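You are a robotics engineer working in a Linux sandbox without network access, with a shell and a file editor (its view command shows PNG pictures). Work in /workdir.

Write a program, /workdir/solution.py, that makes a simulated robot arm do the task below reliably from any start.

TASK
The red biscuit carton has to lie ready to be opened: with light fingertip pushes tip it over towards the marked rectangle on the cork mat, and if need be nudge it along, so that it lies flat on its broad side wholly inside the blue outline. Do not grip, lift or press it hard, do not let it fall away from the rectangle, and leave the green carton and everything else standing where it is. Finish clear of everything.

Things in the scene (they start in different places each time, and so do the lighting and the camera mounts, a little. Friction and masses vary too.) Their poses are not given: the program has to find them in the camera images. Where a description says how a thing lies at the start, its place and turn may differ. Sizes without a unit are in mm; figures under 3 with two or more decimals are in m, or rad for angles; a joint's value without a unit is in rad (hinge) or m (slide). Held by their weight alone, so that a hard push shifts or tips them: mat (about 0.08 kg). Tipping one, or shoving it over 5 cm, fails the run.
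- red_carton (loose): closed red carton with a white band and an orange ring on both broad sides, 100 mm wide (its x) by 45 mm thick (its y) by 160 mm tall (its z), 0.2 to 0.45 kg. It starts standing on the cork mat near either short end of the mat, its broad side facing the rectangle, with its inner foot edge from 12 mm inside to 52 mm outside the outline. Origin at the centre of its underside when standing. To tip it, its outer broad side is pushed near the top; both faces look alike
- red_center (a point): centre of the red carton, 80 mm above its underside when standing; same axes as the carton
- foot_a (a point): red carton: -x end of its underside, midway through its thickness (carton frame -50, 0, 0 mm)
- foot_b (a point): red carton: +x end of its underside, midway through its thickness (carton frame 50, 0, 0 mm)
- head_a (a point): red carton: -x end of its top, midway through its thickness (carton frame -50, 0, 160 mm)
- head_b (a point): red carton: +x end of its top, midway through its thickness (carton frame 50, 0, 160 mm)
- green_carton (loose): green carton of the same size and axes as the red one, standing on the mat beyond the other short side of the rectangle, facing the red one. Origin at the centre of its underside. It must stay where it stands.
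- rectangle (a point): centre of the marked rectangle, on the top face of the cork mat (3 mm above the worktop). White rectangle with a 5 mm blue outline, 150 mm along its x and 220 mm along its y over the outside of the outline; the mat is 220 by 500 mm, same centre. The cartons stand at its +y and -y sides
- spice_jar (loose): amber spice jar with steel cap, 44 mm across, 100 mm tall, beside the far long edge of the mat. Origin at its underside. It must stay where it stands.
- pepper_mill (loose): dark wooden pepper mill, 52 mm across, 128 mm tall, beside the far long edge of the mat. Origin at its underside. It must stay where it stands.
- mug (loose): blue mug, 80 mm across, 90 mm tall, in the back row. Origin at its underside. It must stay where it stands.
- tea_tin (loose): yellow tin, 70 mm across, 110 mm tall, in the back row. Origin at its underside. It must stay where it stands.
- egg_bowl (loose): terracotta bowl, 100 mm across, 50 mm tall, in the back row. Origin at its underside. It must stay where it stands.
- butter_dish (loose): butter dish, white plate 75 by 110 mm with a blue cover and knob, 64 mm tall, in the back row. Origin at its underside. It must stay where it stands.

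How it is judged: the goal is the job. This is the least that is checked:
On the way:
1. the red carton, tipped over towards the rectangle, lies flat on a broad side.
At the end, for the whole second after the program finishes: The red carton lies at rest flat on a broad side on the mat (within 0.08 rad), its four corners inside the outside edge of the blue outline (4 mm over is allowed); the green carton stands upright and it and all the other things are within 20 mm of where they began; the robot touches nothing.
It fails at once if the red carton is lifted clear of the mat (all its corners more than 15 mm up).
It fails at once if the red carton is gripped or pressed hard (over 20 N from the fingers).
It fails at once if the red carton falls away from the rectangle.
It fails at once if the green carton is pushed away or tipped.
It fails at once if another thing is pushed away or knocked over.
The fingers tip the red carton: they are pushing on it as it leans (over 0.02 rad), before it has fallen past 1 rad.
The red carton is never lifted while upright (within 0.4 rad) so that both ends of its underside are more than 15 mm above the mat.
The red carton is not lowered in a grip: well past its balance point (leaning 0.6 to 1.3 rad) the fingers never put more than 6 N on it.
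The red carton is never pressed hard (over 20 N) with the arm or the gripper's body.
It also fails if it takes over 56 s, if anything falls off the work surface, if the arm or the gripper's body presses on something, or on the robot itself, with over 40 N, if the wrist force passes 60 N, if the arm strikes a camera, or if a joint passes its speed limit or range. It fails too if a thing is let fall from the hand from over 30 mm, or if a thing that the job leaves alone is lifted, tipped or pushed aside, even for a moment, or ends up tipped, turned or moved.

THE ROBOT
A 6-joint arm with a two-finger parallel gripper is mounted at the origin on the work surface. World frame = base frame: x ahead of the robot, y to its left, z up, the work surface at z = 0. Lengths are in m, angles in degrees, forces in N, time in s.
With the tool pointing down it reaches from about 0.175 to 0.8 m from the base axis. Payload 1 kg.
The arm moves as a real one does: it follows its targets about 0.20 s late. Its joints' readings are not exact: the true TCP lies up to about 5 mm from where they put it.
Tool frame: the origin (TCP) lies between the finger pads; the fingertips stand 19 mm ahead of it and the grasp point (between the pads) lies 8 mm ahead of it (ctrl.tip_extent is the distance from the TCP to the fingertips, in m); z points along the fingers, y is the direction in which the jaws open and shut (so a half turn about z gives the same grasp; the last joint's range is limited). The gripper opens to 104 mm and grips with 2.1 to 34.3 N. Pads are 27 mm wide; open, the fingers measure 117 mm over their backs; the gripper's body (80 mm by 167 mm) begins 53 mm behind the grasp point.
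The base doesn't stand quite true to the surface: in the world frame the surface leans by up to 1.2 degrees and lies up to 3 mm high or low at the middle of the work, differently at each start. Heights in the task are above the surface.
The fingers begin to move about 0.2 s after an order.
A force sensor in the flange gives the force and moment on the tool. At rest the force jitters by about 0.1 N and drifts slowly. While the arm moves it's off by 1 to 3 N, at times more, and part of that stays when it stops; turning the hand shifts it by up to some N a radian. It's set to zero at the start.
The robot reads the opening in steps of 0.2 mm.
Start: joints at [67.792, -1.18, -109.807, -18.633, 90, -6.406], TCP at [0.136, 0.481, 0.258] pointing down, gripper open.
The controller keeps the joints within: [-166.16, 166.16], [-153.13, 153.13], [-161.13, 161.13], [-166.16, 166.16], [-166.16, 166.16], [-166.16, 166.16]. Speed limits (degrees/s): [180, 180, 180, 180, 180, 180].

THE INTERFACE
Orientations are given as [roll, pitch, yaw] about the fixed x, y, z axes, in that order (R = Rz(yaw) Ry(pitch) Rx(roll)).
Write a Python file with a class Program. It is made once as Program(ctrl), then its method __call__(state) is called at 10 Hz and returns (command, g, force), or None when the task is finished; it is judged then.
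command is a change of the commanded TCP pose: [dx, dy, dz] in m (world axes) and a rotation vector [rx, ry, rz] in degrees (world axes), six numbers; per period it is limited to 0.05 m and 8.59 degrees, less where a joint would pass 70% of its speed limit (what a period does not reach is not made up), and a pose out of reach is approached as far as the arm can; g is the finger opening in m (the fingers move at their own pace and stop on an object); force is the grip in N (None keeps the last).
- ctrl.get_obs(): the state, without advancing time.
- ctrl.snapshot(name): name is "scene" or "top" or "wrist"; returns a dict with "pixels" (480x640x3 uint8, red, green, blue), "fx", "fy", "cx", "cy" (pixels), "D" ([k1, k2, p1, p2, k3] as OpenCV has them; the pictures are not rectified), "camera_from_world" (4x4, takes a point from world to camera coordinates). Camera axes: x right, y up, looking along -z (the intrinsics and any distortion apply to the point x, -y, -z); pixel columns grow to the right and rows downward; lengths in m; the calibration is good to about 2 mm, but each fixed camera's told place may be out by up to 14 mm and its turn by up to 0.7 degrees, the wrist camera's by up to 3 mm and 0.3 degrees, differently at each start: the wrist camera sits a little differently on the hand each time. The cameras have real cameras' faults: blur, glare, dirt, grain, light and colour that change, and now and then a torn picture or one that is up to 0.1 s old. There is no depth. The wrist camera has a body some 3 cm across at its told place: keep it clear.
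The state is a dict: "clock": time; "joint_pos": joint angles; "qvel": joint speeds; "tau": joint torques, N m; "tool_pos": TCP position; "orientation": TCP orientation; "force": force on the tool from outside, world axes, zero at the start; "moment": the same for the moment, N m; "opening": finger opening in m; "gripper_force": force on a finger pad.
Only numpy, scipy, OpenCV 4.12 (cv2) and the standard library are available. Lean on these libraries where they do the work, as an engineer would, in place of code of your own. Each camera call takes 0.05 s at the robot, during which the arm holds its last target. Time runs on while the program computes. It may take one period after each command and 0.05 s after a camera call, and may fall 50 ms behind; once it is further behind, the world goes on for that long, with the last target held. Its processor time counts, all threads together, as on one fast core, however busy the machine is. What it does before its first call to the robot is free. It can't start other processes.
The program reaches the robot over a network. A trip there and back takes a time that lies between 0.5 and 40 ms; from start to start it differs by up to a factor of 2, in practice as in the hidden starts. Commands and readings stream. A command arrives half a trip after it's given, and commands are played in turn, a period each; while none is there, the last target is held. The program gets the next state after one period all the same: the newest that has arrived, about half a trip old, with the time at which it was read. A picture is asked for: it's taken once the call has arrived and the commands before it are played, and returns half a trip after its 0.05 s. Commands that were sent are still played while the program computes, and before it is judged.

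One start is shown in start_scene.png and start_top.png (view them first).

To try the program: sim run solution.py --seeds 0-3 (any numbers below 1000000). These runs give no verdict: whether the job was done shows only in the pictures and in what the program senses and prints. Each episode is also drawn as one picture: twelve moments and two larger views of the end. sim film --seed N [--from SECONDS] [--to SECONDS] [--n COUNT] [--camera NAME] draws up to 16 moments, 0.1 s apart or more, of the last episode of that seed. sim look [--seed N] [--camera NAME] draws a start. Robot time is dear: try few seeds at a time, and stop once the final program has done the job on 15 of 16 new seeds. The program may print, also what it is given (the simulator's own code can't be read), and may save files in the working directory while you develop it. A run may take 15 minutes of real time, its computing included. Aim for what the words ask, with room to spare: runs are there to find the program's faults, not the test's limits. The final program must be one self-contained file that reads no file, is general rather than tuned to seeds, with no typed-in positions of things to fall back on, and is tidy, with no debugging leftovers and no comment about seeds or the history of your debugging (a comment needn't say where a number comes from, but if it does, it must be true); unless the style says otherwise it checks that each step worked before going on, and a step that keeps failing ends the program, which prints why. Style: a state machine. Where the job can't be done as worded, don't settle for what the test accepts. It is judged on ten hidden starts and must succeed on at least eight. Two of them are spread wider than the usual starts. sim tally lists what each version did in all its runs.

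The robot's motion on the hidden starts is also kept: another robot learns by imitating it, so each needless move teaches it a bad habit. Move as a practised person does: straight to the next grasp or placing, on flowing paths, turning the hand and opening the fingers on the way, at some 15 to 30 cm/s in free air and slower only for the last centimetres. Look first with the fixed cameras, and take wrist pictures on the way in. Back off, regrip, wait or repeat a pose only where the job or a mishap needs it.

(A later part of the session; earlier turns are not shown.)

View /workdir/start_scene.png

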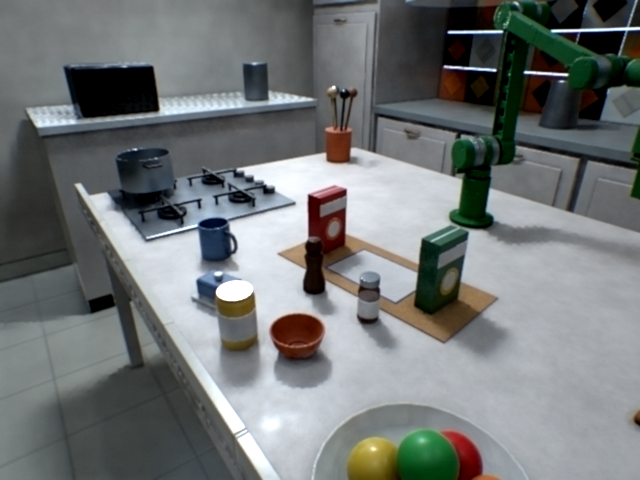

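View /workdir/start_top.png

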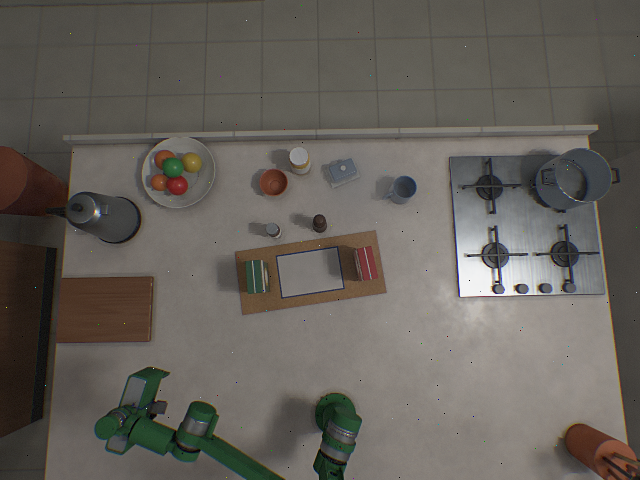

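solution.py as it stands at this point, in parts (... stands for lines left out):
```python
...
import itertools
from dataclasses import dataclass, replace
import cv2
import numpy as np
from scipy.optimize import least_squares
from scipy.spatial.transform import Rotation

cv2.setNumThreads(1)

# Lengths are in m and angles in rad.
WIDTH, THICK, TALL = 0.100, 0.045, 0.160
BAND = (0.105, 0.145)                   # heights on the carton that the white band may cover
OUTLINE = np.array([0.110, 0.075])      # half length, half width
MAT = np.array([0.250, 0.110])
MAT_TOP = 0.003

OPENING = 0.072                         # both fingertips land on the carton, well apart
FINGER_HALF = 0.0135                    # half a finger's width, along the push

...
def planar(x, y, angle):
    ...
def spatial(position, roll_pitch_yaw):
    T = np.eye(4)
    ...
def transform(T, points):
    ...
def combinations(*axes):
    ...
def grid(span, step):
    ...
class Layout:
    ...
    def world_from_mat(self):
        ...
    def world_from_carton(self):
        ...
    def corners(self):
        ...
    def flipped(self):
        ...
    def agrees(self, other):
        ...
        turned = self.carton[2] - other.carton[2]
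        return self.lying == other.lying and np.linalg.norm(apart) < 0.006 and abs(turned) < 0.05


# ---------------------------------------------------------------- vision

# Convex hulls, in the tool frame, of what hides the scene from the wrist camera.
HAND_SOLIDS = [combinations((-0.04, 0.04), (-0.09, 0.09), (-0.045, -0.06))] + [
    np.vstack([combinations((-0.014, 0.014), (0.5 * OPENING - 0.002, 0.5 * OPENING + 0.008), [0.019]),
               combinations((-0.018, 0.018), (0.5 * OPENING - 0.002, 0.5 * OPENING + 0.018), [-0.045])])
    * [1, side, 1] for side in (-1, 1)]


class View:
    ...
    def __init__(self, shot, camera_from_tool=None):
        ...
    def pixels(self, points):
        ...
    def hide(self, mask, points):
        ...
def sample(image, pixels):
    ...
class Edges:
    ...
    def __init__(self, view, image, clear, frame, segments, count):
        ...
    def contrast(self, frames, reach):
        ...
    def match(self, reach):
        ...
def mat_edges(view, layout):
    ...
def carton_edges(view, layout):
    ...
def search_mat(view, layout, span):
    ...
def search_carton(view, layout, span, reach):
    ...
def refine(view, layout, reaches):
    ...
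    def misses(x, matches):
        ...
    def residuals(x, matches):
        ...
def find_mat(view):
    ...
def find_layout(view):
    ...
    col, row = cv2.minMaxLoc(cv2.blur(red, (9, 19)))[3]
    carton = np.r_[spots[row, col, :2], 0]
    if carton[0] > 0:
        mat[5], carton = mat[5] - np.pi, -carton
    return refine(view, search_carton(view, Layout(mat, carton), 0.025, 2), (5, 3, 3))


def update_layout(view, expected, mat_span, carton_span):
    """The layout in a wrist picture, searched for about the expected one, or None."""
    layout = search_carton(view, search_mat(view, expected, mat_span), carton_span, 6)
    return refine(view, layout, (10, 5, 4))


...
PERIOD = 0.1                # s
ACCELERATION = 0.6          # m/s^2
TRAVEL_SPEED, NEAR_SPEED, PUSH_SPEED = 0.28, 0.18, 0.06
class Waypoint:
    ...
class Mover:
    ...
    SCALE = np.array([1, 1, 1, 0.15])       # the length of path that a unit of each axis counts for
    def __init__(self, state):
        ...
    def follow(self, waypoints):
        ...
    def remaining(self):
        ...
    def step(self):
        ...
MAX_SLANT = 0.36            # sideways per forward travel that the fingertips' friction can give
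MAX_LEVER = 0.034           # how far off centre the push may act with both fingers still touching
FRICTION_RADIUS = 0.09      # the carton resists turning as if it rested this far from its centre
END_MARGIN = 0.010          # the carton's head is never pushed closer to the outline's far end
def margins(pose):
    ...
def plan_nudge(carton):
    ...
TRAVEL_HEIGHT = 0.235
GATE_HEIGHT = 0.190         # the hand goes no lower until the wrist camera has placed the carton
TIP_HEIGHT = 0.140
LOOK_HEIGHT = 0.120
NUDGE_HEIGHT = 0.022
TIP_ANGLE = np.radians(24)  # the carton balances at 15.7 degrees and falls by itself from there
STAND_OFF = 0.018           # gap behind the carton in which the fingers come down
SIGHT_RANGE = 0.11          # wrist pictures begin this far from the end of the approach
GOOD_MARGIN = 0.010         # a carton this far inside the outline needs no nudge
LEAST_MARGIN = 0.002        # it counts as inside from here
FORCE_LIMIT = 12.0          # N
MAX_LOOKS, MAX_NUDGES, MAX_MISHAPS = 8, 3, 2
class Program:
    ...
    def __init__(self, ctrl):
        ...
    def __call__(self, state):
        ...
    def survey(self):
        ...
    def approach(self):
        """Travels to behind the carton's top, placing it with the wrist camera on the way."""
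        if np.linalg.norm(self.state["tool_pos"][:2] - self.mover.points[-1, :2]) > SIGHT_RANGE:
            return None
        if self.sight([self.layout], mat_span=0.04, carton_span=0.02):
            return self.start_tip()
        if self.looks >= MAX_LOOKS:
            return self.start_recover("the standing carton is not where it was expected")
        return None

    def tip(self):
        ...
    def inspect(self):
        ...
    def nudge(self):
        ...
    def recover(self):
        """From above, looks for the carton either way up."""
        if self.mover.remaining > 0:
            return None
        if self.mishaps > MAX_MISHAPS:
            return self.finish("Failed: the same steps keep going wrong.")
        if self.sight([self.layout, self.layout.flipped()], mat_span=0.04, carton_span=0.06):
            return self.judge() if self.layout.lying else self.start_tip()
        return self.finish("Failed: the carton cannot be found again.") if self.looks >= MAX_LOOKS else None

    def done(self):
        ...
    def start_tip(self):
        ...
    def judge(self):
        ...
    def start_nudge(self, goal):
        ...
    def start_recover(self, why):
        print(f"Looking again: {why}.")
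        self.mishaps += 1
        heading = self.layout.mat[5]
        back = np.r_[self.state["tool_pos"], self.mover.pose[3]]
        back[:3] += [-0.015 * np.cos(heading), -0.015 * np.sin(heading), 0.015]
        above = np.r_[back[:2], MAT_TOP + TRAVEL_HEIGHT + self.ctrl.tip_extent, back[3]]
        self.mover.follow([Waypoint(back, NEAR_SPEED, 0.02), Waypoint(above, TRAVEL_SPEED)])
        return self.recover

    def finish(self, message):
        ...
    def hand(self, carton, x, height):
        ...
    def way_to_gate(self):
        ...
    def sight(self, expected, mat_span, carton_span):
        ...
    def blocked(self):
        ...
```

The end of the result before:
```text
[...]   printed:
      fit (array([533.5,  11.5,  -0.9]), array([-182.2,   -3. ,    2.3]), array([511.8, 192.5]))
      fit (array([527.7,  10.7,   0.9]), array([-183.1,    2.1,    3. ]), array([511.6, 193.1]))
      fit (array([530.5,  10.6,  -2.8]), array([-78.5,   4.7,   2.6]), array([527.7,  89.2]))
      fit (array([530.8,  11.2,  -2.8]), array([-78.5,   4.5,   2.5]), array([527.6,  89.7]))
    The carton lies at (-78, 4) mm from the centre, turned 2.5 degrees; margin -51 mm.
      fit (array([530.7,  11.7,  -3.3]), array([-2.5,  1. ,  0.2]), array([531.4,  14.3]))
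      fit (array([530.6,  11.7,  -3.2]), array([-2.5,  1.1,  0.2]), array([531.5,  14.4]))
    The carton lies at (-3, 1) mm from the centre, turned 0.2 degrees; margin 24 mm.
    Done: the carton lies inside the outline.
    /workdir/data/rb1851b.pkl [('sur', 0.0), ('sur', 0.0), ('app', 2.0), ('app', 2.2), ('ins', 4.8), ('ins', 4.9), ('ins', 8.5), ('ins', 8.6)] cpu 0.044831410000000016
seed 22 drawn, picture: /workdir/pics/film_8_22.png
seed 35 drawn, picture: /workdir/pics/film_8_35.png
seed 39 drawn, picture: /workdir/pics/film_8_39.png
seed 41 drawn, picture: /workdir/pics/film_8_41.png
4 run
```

```bash
cd /workdir; cat > ov.py <<'E'
import pickle,cv2,sys,numpy as np,solution as S,dbg
np.set_printoptions(precision=1,suppress=True,linewidth=200)
rows=[]
for f in sys.argv[1:]:
    log,shots=pickle.load(open(f'data/{f}.pkl','rb'))
    st=shots[0]['st'];cft=shots[0]['camera_from_world']@S.spatial(st['tool_pos'],np.radians(st['orientation']))
    v=S.View(shots[1]);L=S.find_layout(v);print(L.mat*1e3,L.carton*1e3);c=v.pixels(L.mat[:3]).astype(int)*3
    ims=[dbg.draw(S,v,L,shots[1],3)[c[1]-240:c[1]+240,c[0]-320:c[0]+320]];L.mat[2:5]=.003,0,0
    a=[s for s in shots if s['stage']=='approach'];i=[s for s in shots if s['stage']=='inspect']
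    for s in a[0],a[-1]:
        v=S.View(s,cft);M=S.update_layout(v,L,.04,.02);ims.append(dbg.draw(S,v,M or S.search_carton(v,S.search_mat(v,L,.04),.02,6),s))
    v=S.View(i[0],cft);M=S.update_layout(v,M.flipped(),.012,.03);ims.append(dbg.draw(S,v,M,i[0]))
    rows.append(np.hstack(ims))
cv2.imwrite('t.png',cv2.resize(np.vstack(rows),None,fx=.78,fy=.78,interpolation=cv2.INTER_AREA))
E
python3 ov.py ra0c9ab r9329bb r6d38db rb1851b
python3 - <<'E'
import pickle,numpy as np
np.set_printoptions(precision=0,suppress=True,linewidth=200)
log,_=pickle.load(open('data/ra0c9ab.pkl','rb'))
for a,b in zip(log[:-1],log[1:]):
    print('%.2f'%b[0]['clock'],b[2],b[0]['tool_pos']*1e3,'%.0f'%(1e3*np.linalg.norm(b[0]['tool_pos']-a[0]['tool_pos'])/(b[0]['clock']-a[0]['clock']+1e-9)))
E
```

View /workdir/t.png

```text
[  532.5    37.3     0.2    -6.8    14.  -1374.3] [-154.6   23.5   88.5]
[  507.2   -98.4    -0.8     6.8    12.9 -1684.7] [-171.5    4.9  -23.8]
[  566.2   -79.3    -0.7     5.8     2.3 -1300.2] [-121.3   -5.5   56. ]
[  530.5     7.     -0.8     1.6     5.6 -1482.3] [-183.9   -0.3   47. ]
0.42 approach [137. 480. 257.] 0
0.53 approach [138. 480. 258.] 16
0.62 approach [139. 479. 259.] 17
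0.72 approach [147. 474. 258.] 98
0.82 approach [160. 467. 258.] 147
0.93 approach [177. 457. 258.] 200
1.02 approach [198. 444. 258.] 241
1.12 approach [220. 431. 258.] 262
1.23 approach [243. 417. 259.] 272
1.32 approach [267. 402. 258.] 280
1.43 approach [291. 386. 258.] 290
1.52 approach [314. 372. 258.] 266
1.62 approach [337. 357. 258.] 276
1.73 approach [360. 343. 258.] 274
1.82 approach [384. 328. 258.] 274
1.93 approach [407. 314. 258.] 274
2.02 approach [430. 299. 258.] 274
2.19 approach [463. 278. 258.] 233
2.36 approach [483. 265. 258.] 144
2.52 tip [497. 256. 253.] 103
2.69 tip [505. 253. 242.] 84
2.79 tip [507. 250. 234.] 89
2.89 tip [506. 244. 223.] 119
2.99 tip [506. 238. 212.] 128
3.09 tip [506. 234. 200.] 130
3.19 tip [505. 231. 187.] 131
3.29 tip [505. 228. 175.] 119
3.39 tip [506. 225. 167.] 94
3.49 tip [507. 219. 161.] 78
3.59 tip [508. 213. 159.] 71
3.69 tip [510. 208. 158.] 53
3.79 tip [510. 204. 157.] 43
3.89 tip [511. 197. 157.] 66
3.99 tip [513. 191. 157.] 69
4.09 tip [515. 184. 157.] 69
4.19 tip [516. 177. 157.] 75
4.29 tip [518. 170. 157.] 71
4.39 tip [519. 165. 157.] 50
4.49 tip [520. 159. 158.] 54
4.59 tip [521. 155. 157.] 43
4.69 tip [521. 155. 157.] 7
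4.79 tip [521. 157. 156.] 34
4.89 inspect [519. 165. 150.] 91
4.99 inspect [517. 173. 144.] 103
5.16 nudge [515. 182. 139.] 63
5.33 nudge [515. 183. 138.] 12
5.42 nudge [516. 182. 137.] 23
5.53 nudge [516. 182. 132.] 44
5.62 nudge [517. 181. 123.] 91
5.72 nudge [518. 182. 111.] 127
5.83 nudge [519. 182.  96.] 144
5.92 nudge [520. 183.  81.] 150
6.03 nudge [520. 183.  67.] 144
6.12 nudge [520. 182.  55.] 118
6.22 nudge [520. 179.  48.] 82
6.33 nudge [522. 173.  44.] 68
6.42 nudge [523. 167.  43.] 64
6.53 nudge [523. 162.  42.] 48
6.62 nudge [522. 159.  41.] 34
6.72 nudge [522. 152.  41.] 72
6.83 nudge [522. 145.  41.] 69
6.92 nudge [521. 138.  42.] 67
7.03 nudge [521. 132.  42.] 64
7.12 nudge [521. 126.  42.] 57
7.22 nudge [520. 123.  42.] 38
7.33 nudge [520. 121.  45.] 28
7.42 nudge [519. 121.  51.] 61
7.53 nudge [518. 124.  62.] 113
7.62 nudge [518. 126.  76.] 150
7.72 nudge [518. 128.  93.] 172
7.83 nudge [518. 129. 112.] 190
7.92 nudge [518. 129. 130.] 179
8.03 inspect [518. 129. 144.] 138
8.12 inspect [518. 129. 153.] 86
8.29 done [518. 130. 158.] 32
```

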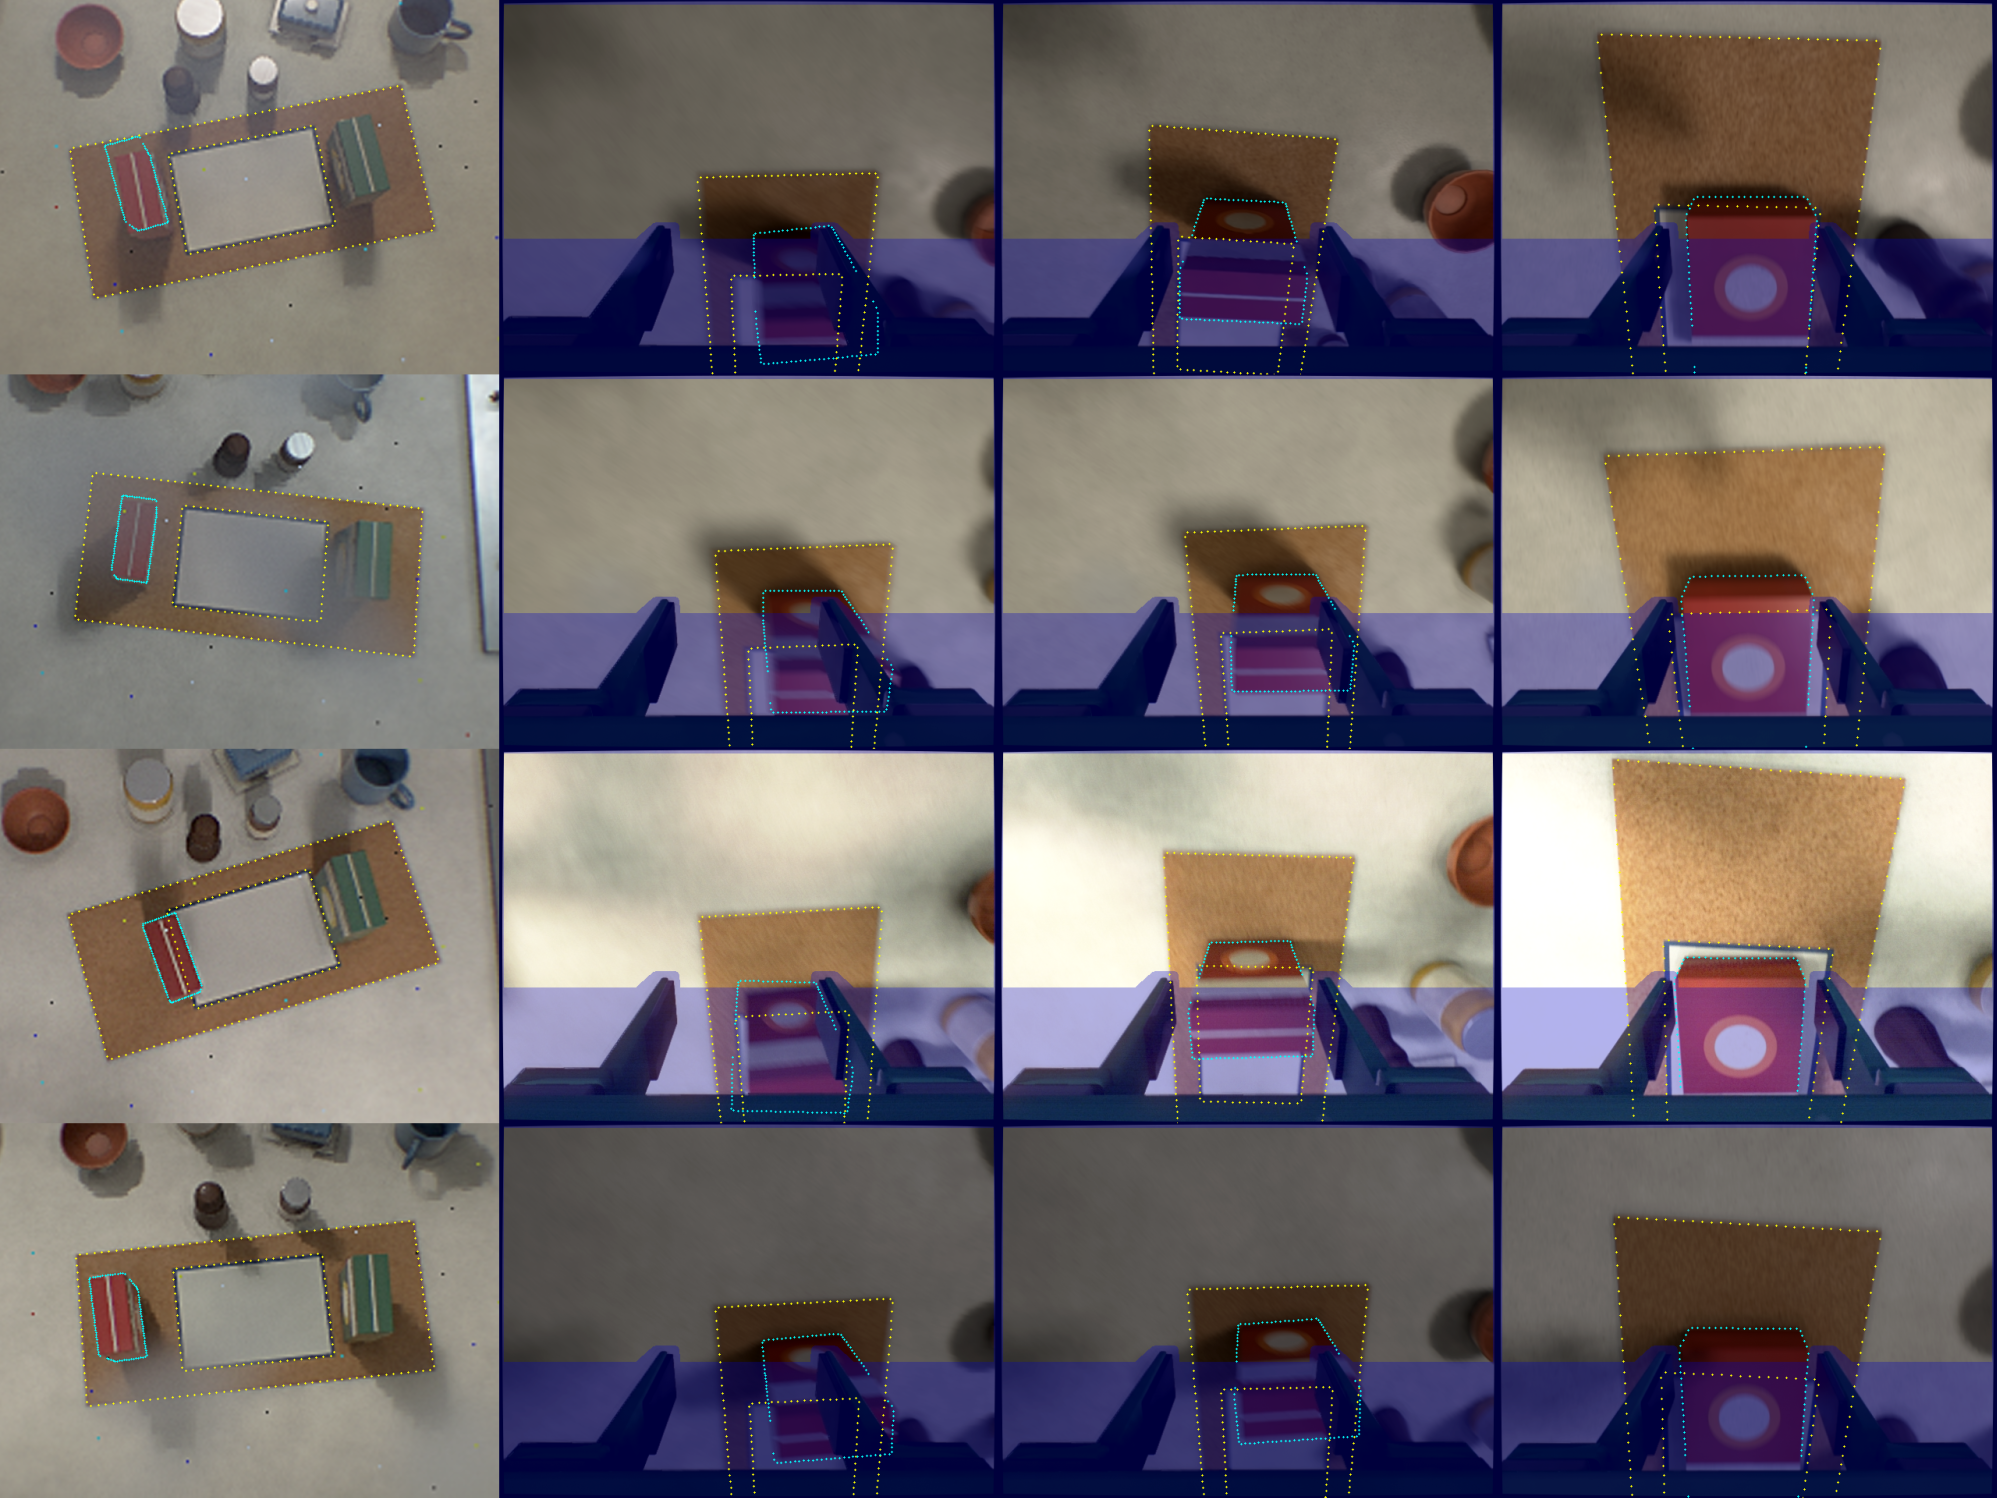

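```bash
cd /workdir; python3 - <<'E'
s=open('solution.py').read()
s=s.replace("combinations((-0.04, 0.04), (-0.09, 0.09), (-0.045, -0.06))","combinations((-0.04, 0.02), (-0.09, 0.09), (-0.055, -0.06))")
s=s.replace("mat_span=0.04, carton_span=0.02)","mat_span=0.04, carton_span=0.03)")
s=s.replace("[-0.015 * np.cos(heading), -0.015 * np.sin(heading), 0.015]","[-0.035 * np.cos(heading), -0.035 * np.sin(heading), 0.015]")
open('solution.py','w').write(s)
E
sed -i 's/,\.04,\.02)/,.04,.03)/; s/\.04),\.02,6/.04),.03,6/' ov.py; python3 ov.py ra0c9ab r6d38db
cat > f1.py <<'E'

# fault: first tip falls short, and first nudge is steered hard to one side
_st=_P.start_tip; _pn=plan_nudge; _k=[0,0]
def start_tip(s):
    global TIP_ANGLE
    TIP_ANGLE=np.radians(8 if _k[0]==0 else 24); _k[0]+=1
    return _st(s)
_P.start_tip=start_tip
def plan_nudge(c):
    _k[1]+=1
    o=np.array([0,0.03 if _k[1]==1 else 0,0]); g=_pn(c+o)-o
    print('  goal',g*[1000,1000,57.3]); return g
E
cat solution.py rec.py f1.py > dev.py; sim run dev.py --seeds 29,30
```

View /workdir/t.png

```text
[  532.5    37.3     0.2    -6.8    14.  -1374.3] [-154.6   23.5   88.5]
[  566.2   -79.3    -0.7     5.8     2.3 -1300.2] [-121.3   -5.5   56. ]
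seed 29: ran (16.01 s, 0.32 s of it while the program computed)
  peaks (forces smoothed over 0.04 s; joint_speed as a share of its limit): {'wrist_N': 2.33, 'joint_speed': 0.31}
  printed:
      fit (array([461.7,  -8.1,   0.7]), array([-163.7,   10.5,   -1.9]), array([ 428.6, -168.8]))
      fit (array([461.5,  -6.4,   2.5]), array([-166.1,    9.2,    0.4]), array([ 429.6, -169.6]))
      fit None
      fit None
      fit None
      fit None
      fit None
      fit None
      fit None
      fit None
    Looking again: the carton is not lying where it was expected.
      fit None
      fit (array([460.9,  -5.6,   2.7]), array([-168.2,    8.5,    0.8]), array([ 429.7, -171.1]))
      fit None
      fit (array([460.7,  -5.5,   2.6]), array([-168.1,    8.4,    0.8]), array([ 429.7, -171. ]))
      fit (array([461.2,  -6.8,   3.2]), array([-69.3,  12.7,   1.1]), array([439.3, -73.8]))
      fit (array([461.3,  -6.8,   3.5]), array([-68.8,  12.7,   1. ]), array([439.5, -73.2]))
    The carton lies at (-69, 13) mm from the centre, turned 1.0 degrees; margin -40 mm.
      goal [ 17.5 -17.5   0. ]
      fit (array([461. ,  -7.7,   2.6]), array([ 17.1, -14.5,   0.3]), array([477.7,   7.3]))
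      fit (array([461. ,  -7.7,   2.5]), array([ 17.1, -14.6,   0.3]), array([477.7,   7.2]))
    The carton lies at (17, -15) mm from the centre, turned 0.3 degrees; margin 10 mm.
      goal [ 17.1 -14.6   0.3]
    Done: the carton lies inside the outline.
    /workdir/data/r87c5c0.pkl [('sur', 0.0), ('sur', 0.0), ('app', 3.2), ('app', 3.4), ('ins', 5.2), ('ins', 5.3), ('ins', 5.5), ('ins', 5.7), ('ins', 5.8), ('ins', 6.0), ('ins', 6.2), ('ins', 6.3), ('rec', 7.6), ('rec', 7.8), ('ins', 10.5), ('ins', 10.7), ('ins', 14.5), ('ins', 14.6)] cpu 0.10091488999999998
seed 30: ran (12.82 s, 0.28 s of it while the program computed)
  peaks (forces smoothed over 0.04 s; joint_speed as a share of its limit): {'wrist_N': 35.77, 'joint_speed': 0.41}
  printed:
      fit None
      fit (array([501.6,  29.9,  -9.9]), array([-173. ,    5.4,   -3.9]), array([497.6, 202.9]))
      fit (array([501.2,  31. ,  -7.7]), array([-173.1,    5.4,   -3. ]), array([497.2, 204.1]))
      fit None
      fit None
      fit None
      fit None
      fit None
      fit (array([502.4,  31.8,  -5.3]), array([-111.5,    4. ,   -2.1]), array([500.1, 143.4]))
      fit None
      fit None
    Looking again: the carton is not lying where it was expected.
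      fit None
      fit (array([501.5,  31.5,  -5.1]), array([-175.1,    5.7,   -2.6]), array([497.2, 206.6]))
      fit (array([501.6,  32.1,  -5. ]), array([-63.1, -23.7,  -2.8]), array([474.2,  93.7]))
      fit (array([501.5,  32.1,  -5.1]), array([-63.4, -23.7,  -2.9]), array([474.1,  94.1]))
    The carton lies at (-63, -24) mm from the centre, turned -2.9 degrees; margin -36 mm.
      goal [ -1.6 -30.3  -0.1]
    Looking again: the hand met too much force while nudging.
      fit (array([501.7,  31.9,  -5.3]), array([-37.8, -21.1,  -2.6]), array([478.4,  68.3]))
      fit (array([501.6,  32.1,  -4.9]), array([-42.1, -19.9,  -2.4]), array([479.2,  72.9]))
    The carton lies at (-42, -20) mm from the centre, turned -2.4 degrees; margin -14 mm.
      goal [ 8.3 -4.1 -0.1]
    Looking again: the hand met too much force while nudging.
    Failed: the same steps keep going wrong.
    /workdir/data/r2efebb.pkl [('sur', 0.0), ('sur', 0.0), ('app', 1.9), ('app', 2.1), ('app', 2.2), ('ins', 4.1), ('ins', 4.3), ('ins', 4.4), ('ins', 4.6), ('ins', 4.8), ('ins', 4.9), ('ins', 5.1), ('ins', 5.3), ('rec', 6.6), ('rec', 6.9), ('rec', 7.0), ('rec', 9.2), ('rec', 9.3)] cpu 0.12284151999999993
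seed 29 drawn, picture: /workdir/pics/film_10_29.png
seed 30 drawn, picture: /workdir/pics/film_10_30.png
2 run
```

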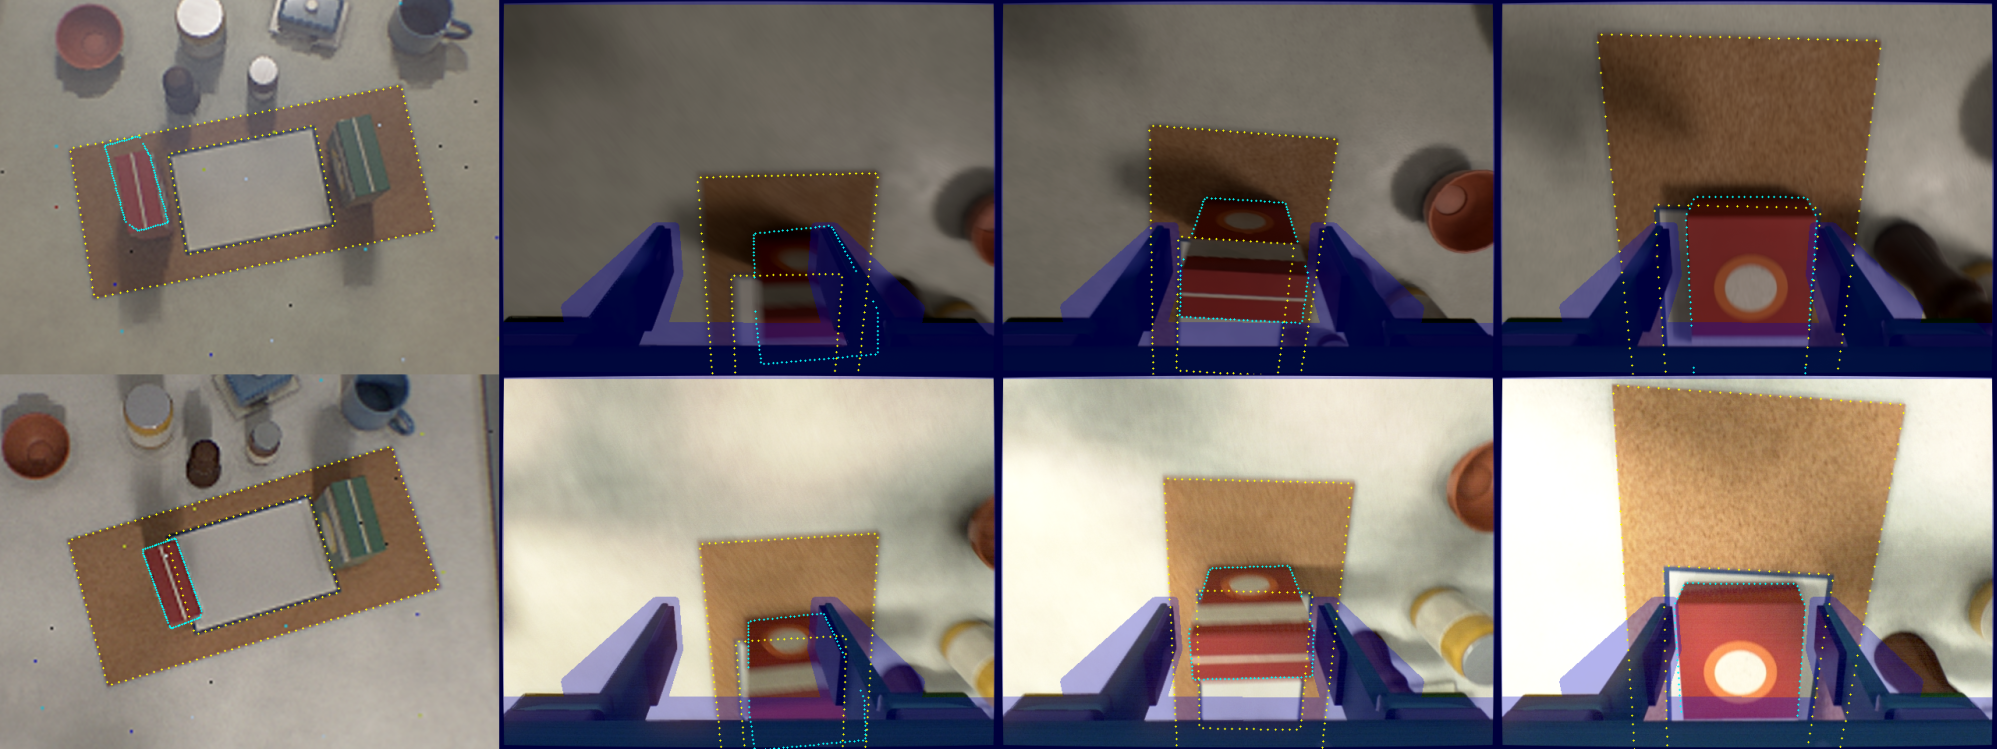

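```bash
cd /workdir; cat > st.py <<'E'
import pickle,cv2,sys,glob,numpy as np,solution as S,dbg
np.set_printoptions(precision=2,suppress=True,linewidth=200)
def stats(v,L):
    out=[]
    for e in S.mat_edges(v,L),S.carton_edges(v,L):
        P,N,seen,n=e.match(4); m=(v.pixels(S.transform(e.frame,P))*N).sum(1)-seen
        out+=[(np.abs(m)<2.5).sum()/n,n]
    p=v.pixels(S.transform(e.frame,e.points))
    line=p[:,None]-np.arange(6,20,2)[:,None]*e.normals[:,None]
    c=S.sample(v.clear,line);r=S.sample(v.red,line)
    line=p[:,None]+np.arange(4,8,2)[:,None]*e.normals[:,None]
    c2=S.sample(v.clear,line);r2=S.sample(v.red,line)
    inn=np.median(r2[c2>.9])
    return np.array(out+[inn,(r[c>.9]>.5*inn).mean(),(r2[c2>.9]>.5*inn).mean()])
ims=[]
for f in sorted(glob.glob('data/r??????.pkl')):
    log,shots=pickle.load(open(f,'rb'));print(f)
    st=shots[0]['st'];cft=shots[0]['camera_from_world']@S.spatial(st['tool_pos'],np.radians(st['orientation']))
    v=S.View(shots[1]);L=S.find_layout(v);print('top',stats(v,L));L.mat[2:5]=.003,0,0
    for s in shots[2:]:
        v=S.View(s,cft)
        for E in L,L.flipped():
            M=S.update_layout(v,E,.04,.06)
            if M:
                print('  ',s['stage'],'%.1f'%s['st']['clock'],'lying' if M.lying else 'stand',stats(v,M))
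                if '2efebb' in f and M.lying: ims.append(dbg.draw(S,v,M,s))
if ims: cv2.imwrite('t.png',np.hstack(ims[:3]))
E
python3 st.py
```

View /workdir/t.png

```text
data/r2efebb.pkl
top [  1.   188.     0.88  99.     0.71   0.     0.82]
   approach 2.1 stand [ 0.87 70.    0.87 68.    0.89  0.    0.68]
   approach 2.1 lying [ 0.74 72.    0.71 52.    0.82  0.03  0.65]
   approach 2.2 stand [ 1.   72.    0.97 72.    0.76  0.    0.85]
   inspect 4.1 lying [ 0.98 53.    0.67 43.    0.93  0.03  0.8 ]
   inspect 4.3 lying [ 0.98 53.    0.65 43.    1.    0.03  0.79]
   inspect 4.4 lying [ 0.98 52.    0.64 44.    0.99  0.03  0.8 ]
   inspect 4.6 lying [ 0.98 52.    0.64 44.    0.99  0.04  0.81]
   inspect 4.8 lying [ 1.   52.    0.64 44.    1.    0.03  0.81]
   inspect 4.9 lying [ 0.98 53.    0.66 44.    1.    0.04  0.8 ]
   inspect 5.1 lying [ 0.98 53.    0.64 44.    0.98  0.04  0.8 ]
   inspect 5.3 lying [ 0.98 53.    0.61 44.    0.99  0.03  0.81]
   recover 6.6 stand [ 1.   60.    0.97 67.    0.73  0.    0.97]
   recover 6.9 stand [ 1.   62.    0.98 83.    0.73  0.    0.98]
   recover 6.9 lying [ 0.89 64.    0.54 63.    0.57  0.31  0.75]
   recover 7.0 stand [ 1.   63.    1.   83.    0.72  0.    0.98]
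   recover 7.0 lying [ 0.88 64.    0.54 63.    0.55  0.33  0.76]
   recover 9.2 stand [ 1.   56.    0.94 78.    0.76  0.    0.78]
   recover 9.3 stand [ 1.   57.    0.95 78.    0.79  0.01  0.78]
data/r6d38db.pkl
top [  0.97 184.     1.   101.     0.84   0.     0.98]
   approach 2.4 stand [ 1.   66.    0.96 27.    0.98  0.    1.  ]
   approach 2.4 lying [ 1.   67.    0.8  35.    0.95  0.    0.8 ]
   approach 2.6 stand [ 1.   58.    0.96 48.    0.8   0.    0.98]
   approach 2.8 stand [ 0.91 58.    0.95 80.    0.8   0.    0.96]
   approach 2.8 lying [ 0.78 80.    0.59 56.    0.88  0.21  0.77]
   inspect 5.3 stand [ 1.   84.    1.   25.    0.77  0.    0.95]
   inspect 5.3 lying [ 1.   84.    0.89 44.    0.85  0.    1.  ]
   inspect 5.5 lying [ 1.   82.    0.9  39.    0.86  0.    1.  ]
   inspect 8.1 stand [ 1.   61.    0.93 29.    0.5   0.    0.92]
   inspect 8.1 lying [ 1.   62.    1.   53.    0.83  0.    0.91]
   inspect 8.2 lying [ 1.   64.    1.   55.    0.84  0.    0.95]
data/r87c5c0.pkl
top [  0.95 192.     1.    98.     0.87   0.     0.73]
   approach 3.2 stand [ 0.99 82.    0.72 87.    0.65  0.02  0.89]
   approach 3.4 stand [ 1.   70.    0.71 98.    0.98  0.    0.62]
   inspect 5.5 stand [ 1.   30.    0.57 80.    0.82  0.02  0.53]
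   inspect 5.7 stand [ 1.   30.    0.57 80.    0.73  0.02  0.54]
   inspect 5.8 stand [ 1.   30.    0.59 80.    0.73  0.02  0.52]
   inspect 6.0 stand [ 1.   30.    0.59 80.    0.8   0.02  0.52]
   inspect 6.2 stand [ 1.   30.    0.57 80.    0.74  0.02  0.53]
   inspect 6.3 stand [ 1.   30.    0.59 80.    0.75  0.02  0.53]
   recover 7.6 stand [  1.    74.     0.86 100.     1.     0.     0.64]
   recover 7.8 stand [ 1.   74.    0.86 99.    1.    0.    0.66]
   inspect 10.5 lying [ 1. 56.  1. 59.  1.  0.  1.]
   inspect 10.7 lying [ 1. 55.  1. 57.  1.  0.  1.]
   inspect 14.6 lying [ 1.   67.    0.58 59.    0.99  0.    0.58]
data/r9329bb.pkl
top [  0.91 199.     0.93  99.     0.28   0.     0.97]
   approach 2.3 stand [ 0.89 66.    0.68 44.    0.95  0.    0.69]
   approach 2.3 lying [ 0.9  67.    0.56 45.    1.    0.01  0.66]
   approach 2.5 stand [ 1.   70.    0.91 66.    0.95  0.    0.98]
   approach 2.5 lying [ 1.   70.    0.8  49.    0.92  0.    0.86]
   inspect 5.0 stand [ 1.   55.    1.   26.    0.89  0.    0.97]
   inspect 5.0 lying [ 1.  57.   1.  46.   0.9  0.   1. ]
   inspect 5.2 lying [ 1. 55.  1. 37.  1.  0.  1.]
   inspect 8.6 lying [ 1.   65.    1.   55.    0.65  0.    1.  ]
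   inspect 8.7 lying [ 1.   65.    1.   55.    0.66  0.    1.  ]
data/ra0c9ab.pkl
top [  0.98 186.     0.87 100.     0.49   0.     0.81]
   approach 2.2 stand [ 0.95 60.    0.7  40.    1.    0.    0.9 ]
   approach 2.2 lying [ 0.9  62.    0.75 48.    1.    0.03  0.82]
   approach 2.4 stand [ 1.   59.    0.98 52.    1.    0.    0.99]
   approach 2.5 stand [ 1.   51.    0.98 62.    1.    0.    0.98]
   inspect 5.0 stand [ 1.   64.    0.93 29.    1.    0.    0.89]
   inspect 5.0 lying [ 1. 64.  1. 48.  1.  0.  1.]
   inspect 5.2 lying [ 1. 59.  1. 39.  1.  0.  1.]
data/rb1851b.pkl
top [  0.94 190.     0.62 100.     0.79   0.     0.8 ]
   approach 2.0 stand [ 0.91 65.    0.78 51.    1.    0.    0.83]
   approach 2.0 lying [ 0.8  64.    0.73 44.    1.    0.04  0.8 ]
   approach 2.2 stand [ 1.   67.    0.72 67.    1.    0.    0.97]
   approach 2.2 lying [ 1.   67.    0.69 49.    1.    0.02  0.77]
   inspect 4.8 stand [ 1.   52.    1.   25.    1.    0.    0.98]
   inspect 4.8 lying [ 1. 54.  1. 41.  1.  0.  1.]
   inspect 4.9 lying [ 1. 51.  1. 37.  1.  0.  1.]
```

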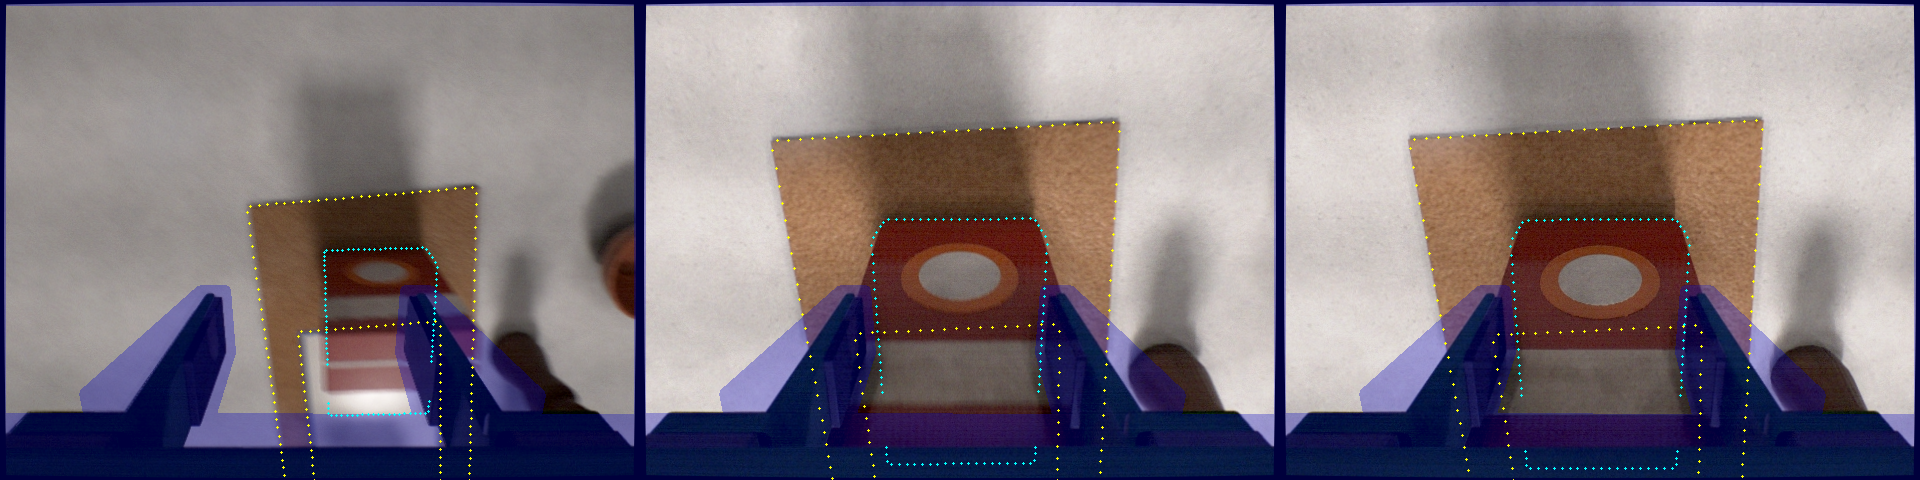

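```bash
cd /workdir; python3 - <<'E'
import pickle,cv2,numpy as np,solution as S
ims=[]
for f,t in (('r87c5c0',10.6),('r6d38db',8.15),('r9329bb',8.65)):
    log,shots=pickle.load(open(f'data/{f}.pkl','rb'))
    st=shots[0]['st'];cft=shots[0]['camera_from_world']@S.spatial(st['tool_pos'],np.radians(st['orientation']))
    L=S.find_layout(S.View(shots[1]));L.mat[2:5]=.003,0,0
    s=[s for s in shots if s['st']['clock']>t][0];v=S.View(s,cft)
    M=S.update_layout(v,L.flipped(),.04,.06);M=S.update_layout(v,M,.01,.02)
    g=np.stack(np.meshgrid(np.arange(-.09,.09,.00025),np.arange(-.06,.06,.00025),[.045]),-1)[:,:,0]
    p=v.pixels(S.transform(M.world_from_carton(),g))
    im=S.sample(cv2.undistort(s['pixels'],v.K,s['D'])[...,::-1].copy(),p);r=S.sample(v.red,p)
    for row,n in ((r[240],'mid'),(r[80],'side')): print(n,np.nonzero(np.diff(row>.5*np.median(r[80,60:300])))[0]/4-10)
    print('across',np.nonzero(np.diff(r[:,280]>.5*np.median(r[80,60:300])))[0]/4-60)
    ims.append(np.vstack([im,cv2.cvtColor((r*255).astype('u1'),8)]))
cv2.imwrite('t.png',np.hstack(ims))
E
```

View /workdir/t.png

```text
mid [ -0.25  32.5   91.25 102.25]
side [  0.25 102.  ]
across [-50.   -29.75  29.25  49.75]
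mid [ -7.    -5.5   -4.25  31.75  90.25 108.5 ]
side [108.75]
across [-49.   -29.25  29.5   49.5 ]
mid [ 32.    90.25 108.75]
side [109.]
across [-50.   -29.25  29.25  48.5 ]
```

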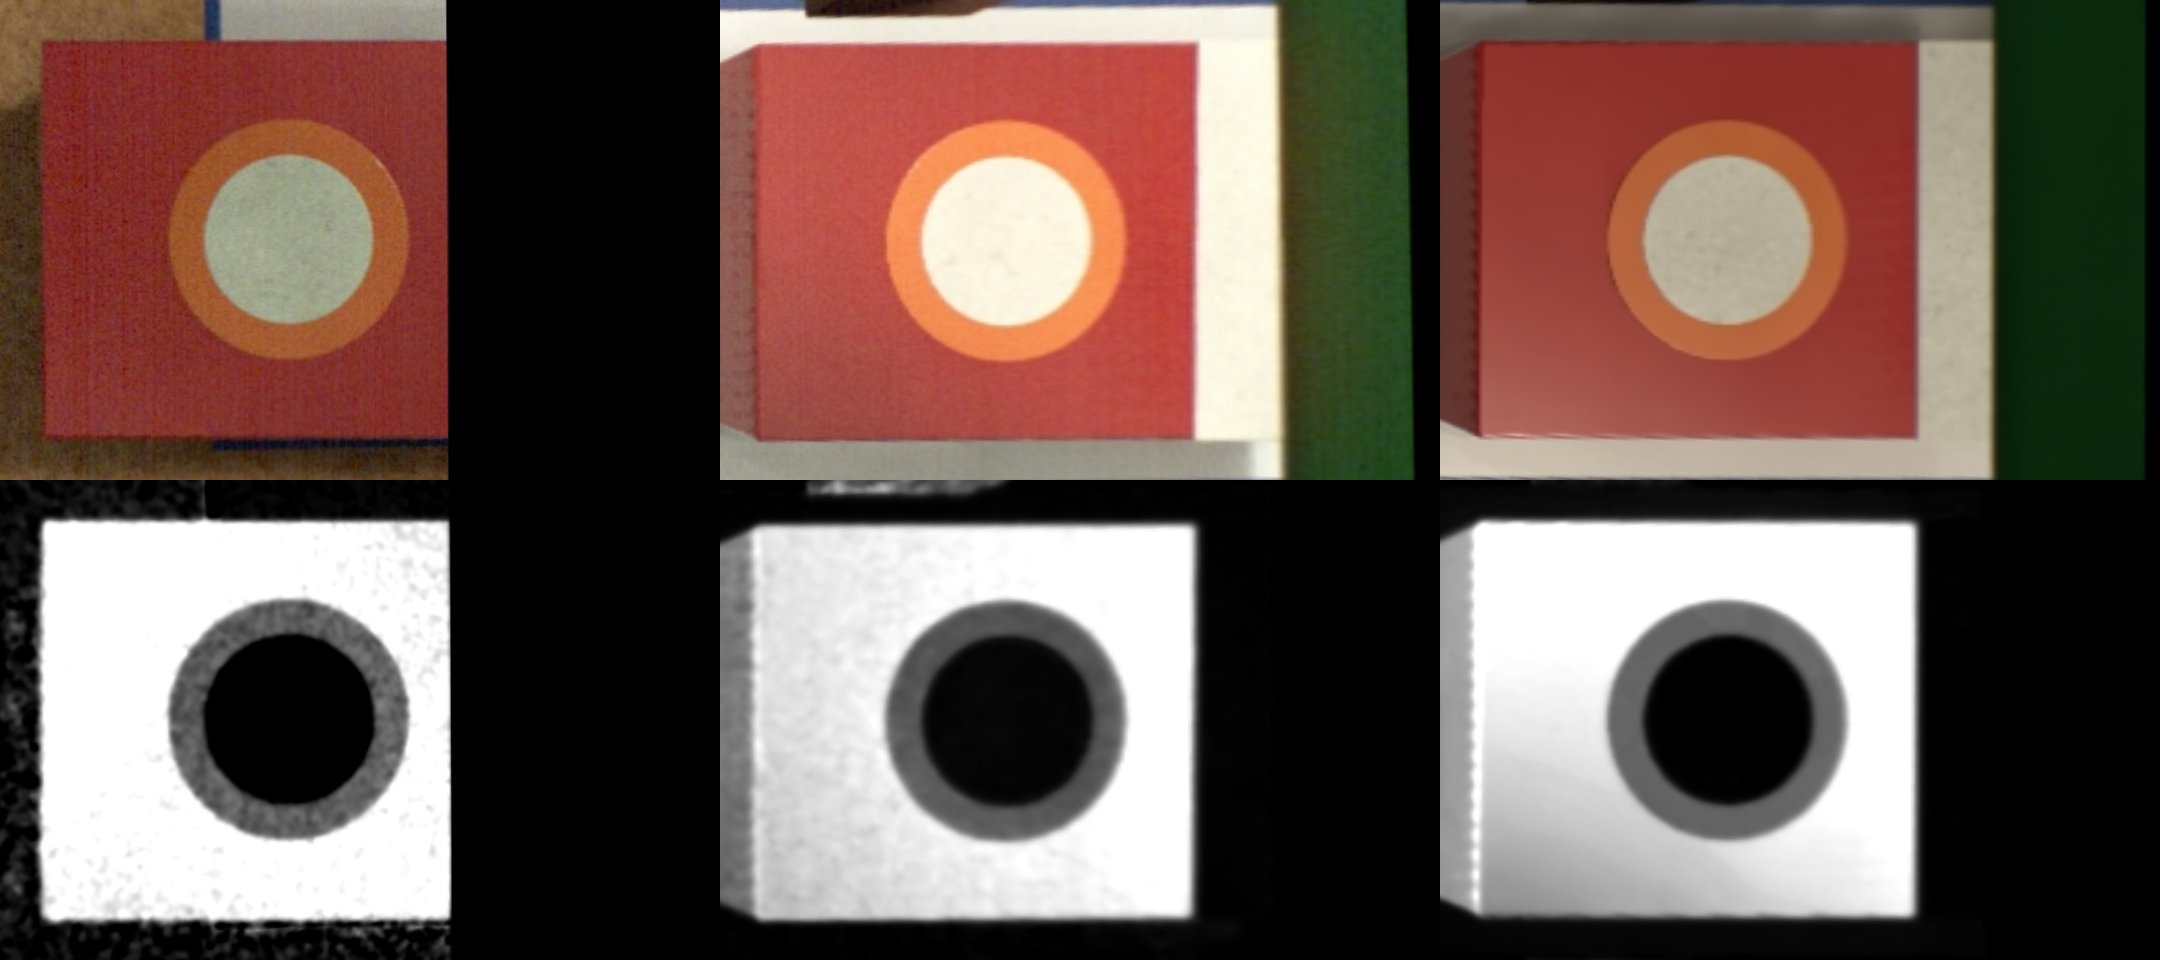

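```bash
cd /workdir; python3 - <<'E'
s=open('solution.py').read()
s=s.replace('''OUTLINE = np''','''RING_HEIGHT = 0.061                     # centre of the printed ring, above the carton's foot
RING_RADII = (0.021, 0.030)
OUTLINE = np''',1)
s=s.replace('''def update_layout(view''','''def ring_match(view, layout):
    """Correlation of the picture with the print that a flat-lying carton turns upwards.
    The silhouette alone does not tell a lying carton from a leaning or standing one."""
    spots = combinations(grid(0.042, 0.003), grid(0.042, 0.003), [0])
    printed = np.interp(np.linalg.norm(spots, axis=1), RING_RADII, (0, 1))
    p = view.pixels(transform(layout.world_from_carton(), spots + [RING_HEIGHT - TALL / 2, 0, THICK]))[None]
    red, visible = sample(view.red, p)[0], sample(view.clear, p)[0] > 0.9
    if visible.mean() < 0.5 or red[visible].std() < 0.02:
        return 0.0
    return np.corrcoef(red[visible], printed[visible])[0, 1]


def update_layout(view''')
s=s.replace('''    return refine(view, layout, (10, 5, 4))
''','''    layout = refine(view, layout, (10, 5, 4))
    if layout is not None and layout.lying and ring_match(view, layout) < 0.7:
        return None
    return layout
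''')
s=s.replace('''        if self.sight([self.layout, self.layout.flipped()], mat_span''','''        lying = self.layout if self.layout.lying else self.layout.flipped()
        if self.sight([lying, lying.flipped()], mat_span''')
open('solution.py','w').write(s)
E
cat > st2.py <<'E'
import pickle,glob,numpy as np,solution as S
for f in sorted(glob.glob('data/r??????.pkl')):
    log,shots=pickle.load(open(f,'rb'));o=[]
    st=shots[0]['st'];cft=shots[0]['camera_from_world']@S.spatial(st['tool_pos'],np.radians(st['orientation']))
    v=S.View(shots[1]);L=S.find_layout(v);L.mat[2:5]=.003,0,0
    for s in shots[2:]:
        v=S.View(s,cft)
        M=S.refine(v,S.search_carton(v,S.search_mat(v,L.flipped(),.04),.06,6),(10,5,4))
        if M: o.append('%s%.1f:%.2f'%(s['stage'][0],s['st']['clock'],S.ring_match(v,M)))
    print(f,*o)
E
python3 st2.py; cat solution.py rec.py f1.py > dev.py; sim run dev.py --seeds 30
```

```text
data/r2efebb.pkl a2.1:-0.04 i4.1:-0.21 i4.3:-0.26 i4.4:-0.26 i4.6:-0.26 i4.8:-0.26 i4.9:-0.27 i5.1:-0.27 i5.3:-0.28 r6.9:-0.04 r7.0:-0.03
data/r6d38db.pkl a2.4:0.51 a2.8:0.23 i5.3:0.95 i5.5:0.95 i8.1:0.95 i8.2:0.95
data/r87c5c0.pkl i10.5:0.96 i10.7:0.95 i14.6:0.30
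data/r9329bb.pkl a2.3:0.00 a2.5:0.29 i5.0:0.94 i5.2:0.95 i8.6:0.94 i8.7:0.94
data/ra0c9ab.pkl a2.2:0.39 i5.0:0.95 i5.2:0.97
data/rb1851b.pkl a2.0:0.36 a2.2:0.18 i4.8:0.95 i4.9:0.96
seed 30: ran (20.27 s, 0.33 s of it while the program computed)
  peaks (forces smoothed over 0.04 s; joint_speed as a share of its limit): {'wrist_N': 1.58, 'joint_speed': 0.25}
  printed:
      fit None
      fit (array([501.6,  29.9,  -9.9]), array([-173. ,    5.4,   -3.9]), array([497.6, 202.9]))
      fit (array([501.2,  31. ,  -7.7]), array([-173.1,    5.4,   -3. ]), array([497.2, 204.1]))
      fit None
      fit None
      fit None
      fit None
      fit None
      fit None
      fit None
      fit None
    Looking again: the carton is not lying where it was expected.
      fit None
      fit (array([501.5,  31.5,  -5.1]), array([-175.1,    5.7,   -2.6]), array([497.2, 206.6]))
      fit None
      fit (array([501.3,  31.9,  -5.1]), array([-174.6,    5.7,   -2.8]), array([497. , 206.5]))
      fit (array([502.3,  32.3,  -5.7]), array([-70.7,   1.3,  -2.5]), array([499.6, 102.9]))
      fit (array([502.5,  32.1,  -5.5]), array([-71. ,   1.4,  -2.5]), array([499.8, 103.1]))
    The carton lies at (-71, 1) mm from the centre, turned -2.5 degrees; margin -43 mm.
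      goal [  6.4 -28.4   0.1]
      fit (array([502.4,  31.9,  -5.8]), array([  5.6, -26.2,   0.1]), array([476.6,  24.8]))
      fit (array([502.4,  32. ,  -5.6]), array([  5.7, -26.3,  -0.1]), array([476.5,  24.9]))
    The carton lies at (6, -26) mm from the centre, turned -0.1 degrees; margin -1 mm.
      goal [ 19.7 -21.3  -0.1]
      fit None
      fit None
      fit None
      fit None
      fit None
      fit None
      fit None
      fit None
    Looking again: the carton is not lying where it was expected.
      fit (array([501.5,  32.7,  -5.2]), array([ 16. , -24.8,   0.3]), array([477.7,  15.2]))
      fit (array([501.5,  32.6,  -5.2]), array([ 15.8, -24.9,   0.2]), array([477.6,  15.3]))
    The carton lies at (16, -25) mm from the centre, turned 0.2 degrees; margin -0 mm.
      goal [ 15.8 -24.9   0.2]
    Failed: nudging does not bring the carton inside the outline.
    /workdir/data/r710148.pkl [('sur', 0.0), ('sur', 0.0), ('app', 1.9), ('app', 2.1), ('app', 2.2), ('ins', 4.1), ('ins', 4.3), ('ins', 4.4), ('ins', 4.6), ('ins', 4.8), ('ins', 4.9), ('ins', 5.1), ('ins', 5.3), ('rec', 6.6), ('rec', 6.9), ('ins', 9.7), ('ins', 9.8), ('ins', 13.5), ('ins', 13.7), ('ins', 16.3), ('ins', 16.5), ('ins', 16.7), ('ins', 16.8), ('ins', 17.0), ('ins', 17.1), ('ins', 17.3), ('ins', 17.5), ('rec', 18.7), ('rec', 18.9)] cpu 0.10229385999999996
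seed 30 drawn, picture: /workdir/pics/film_11_30.png
1 run
```

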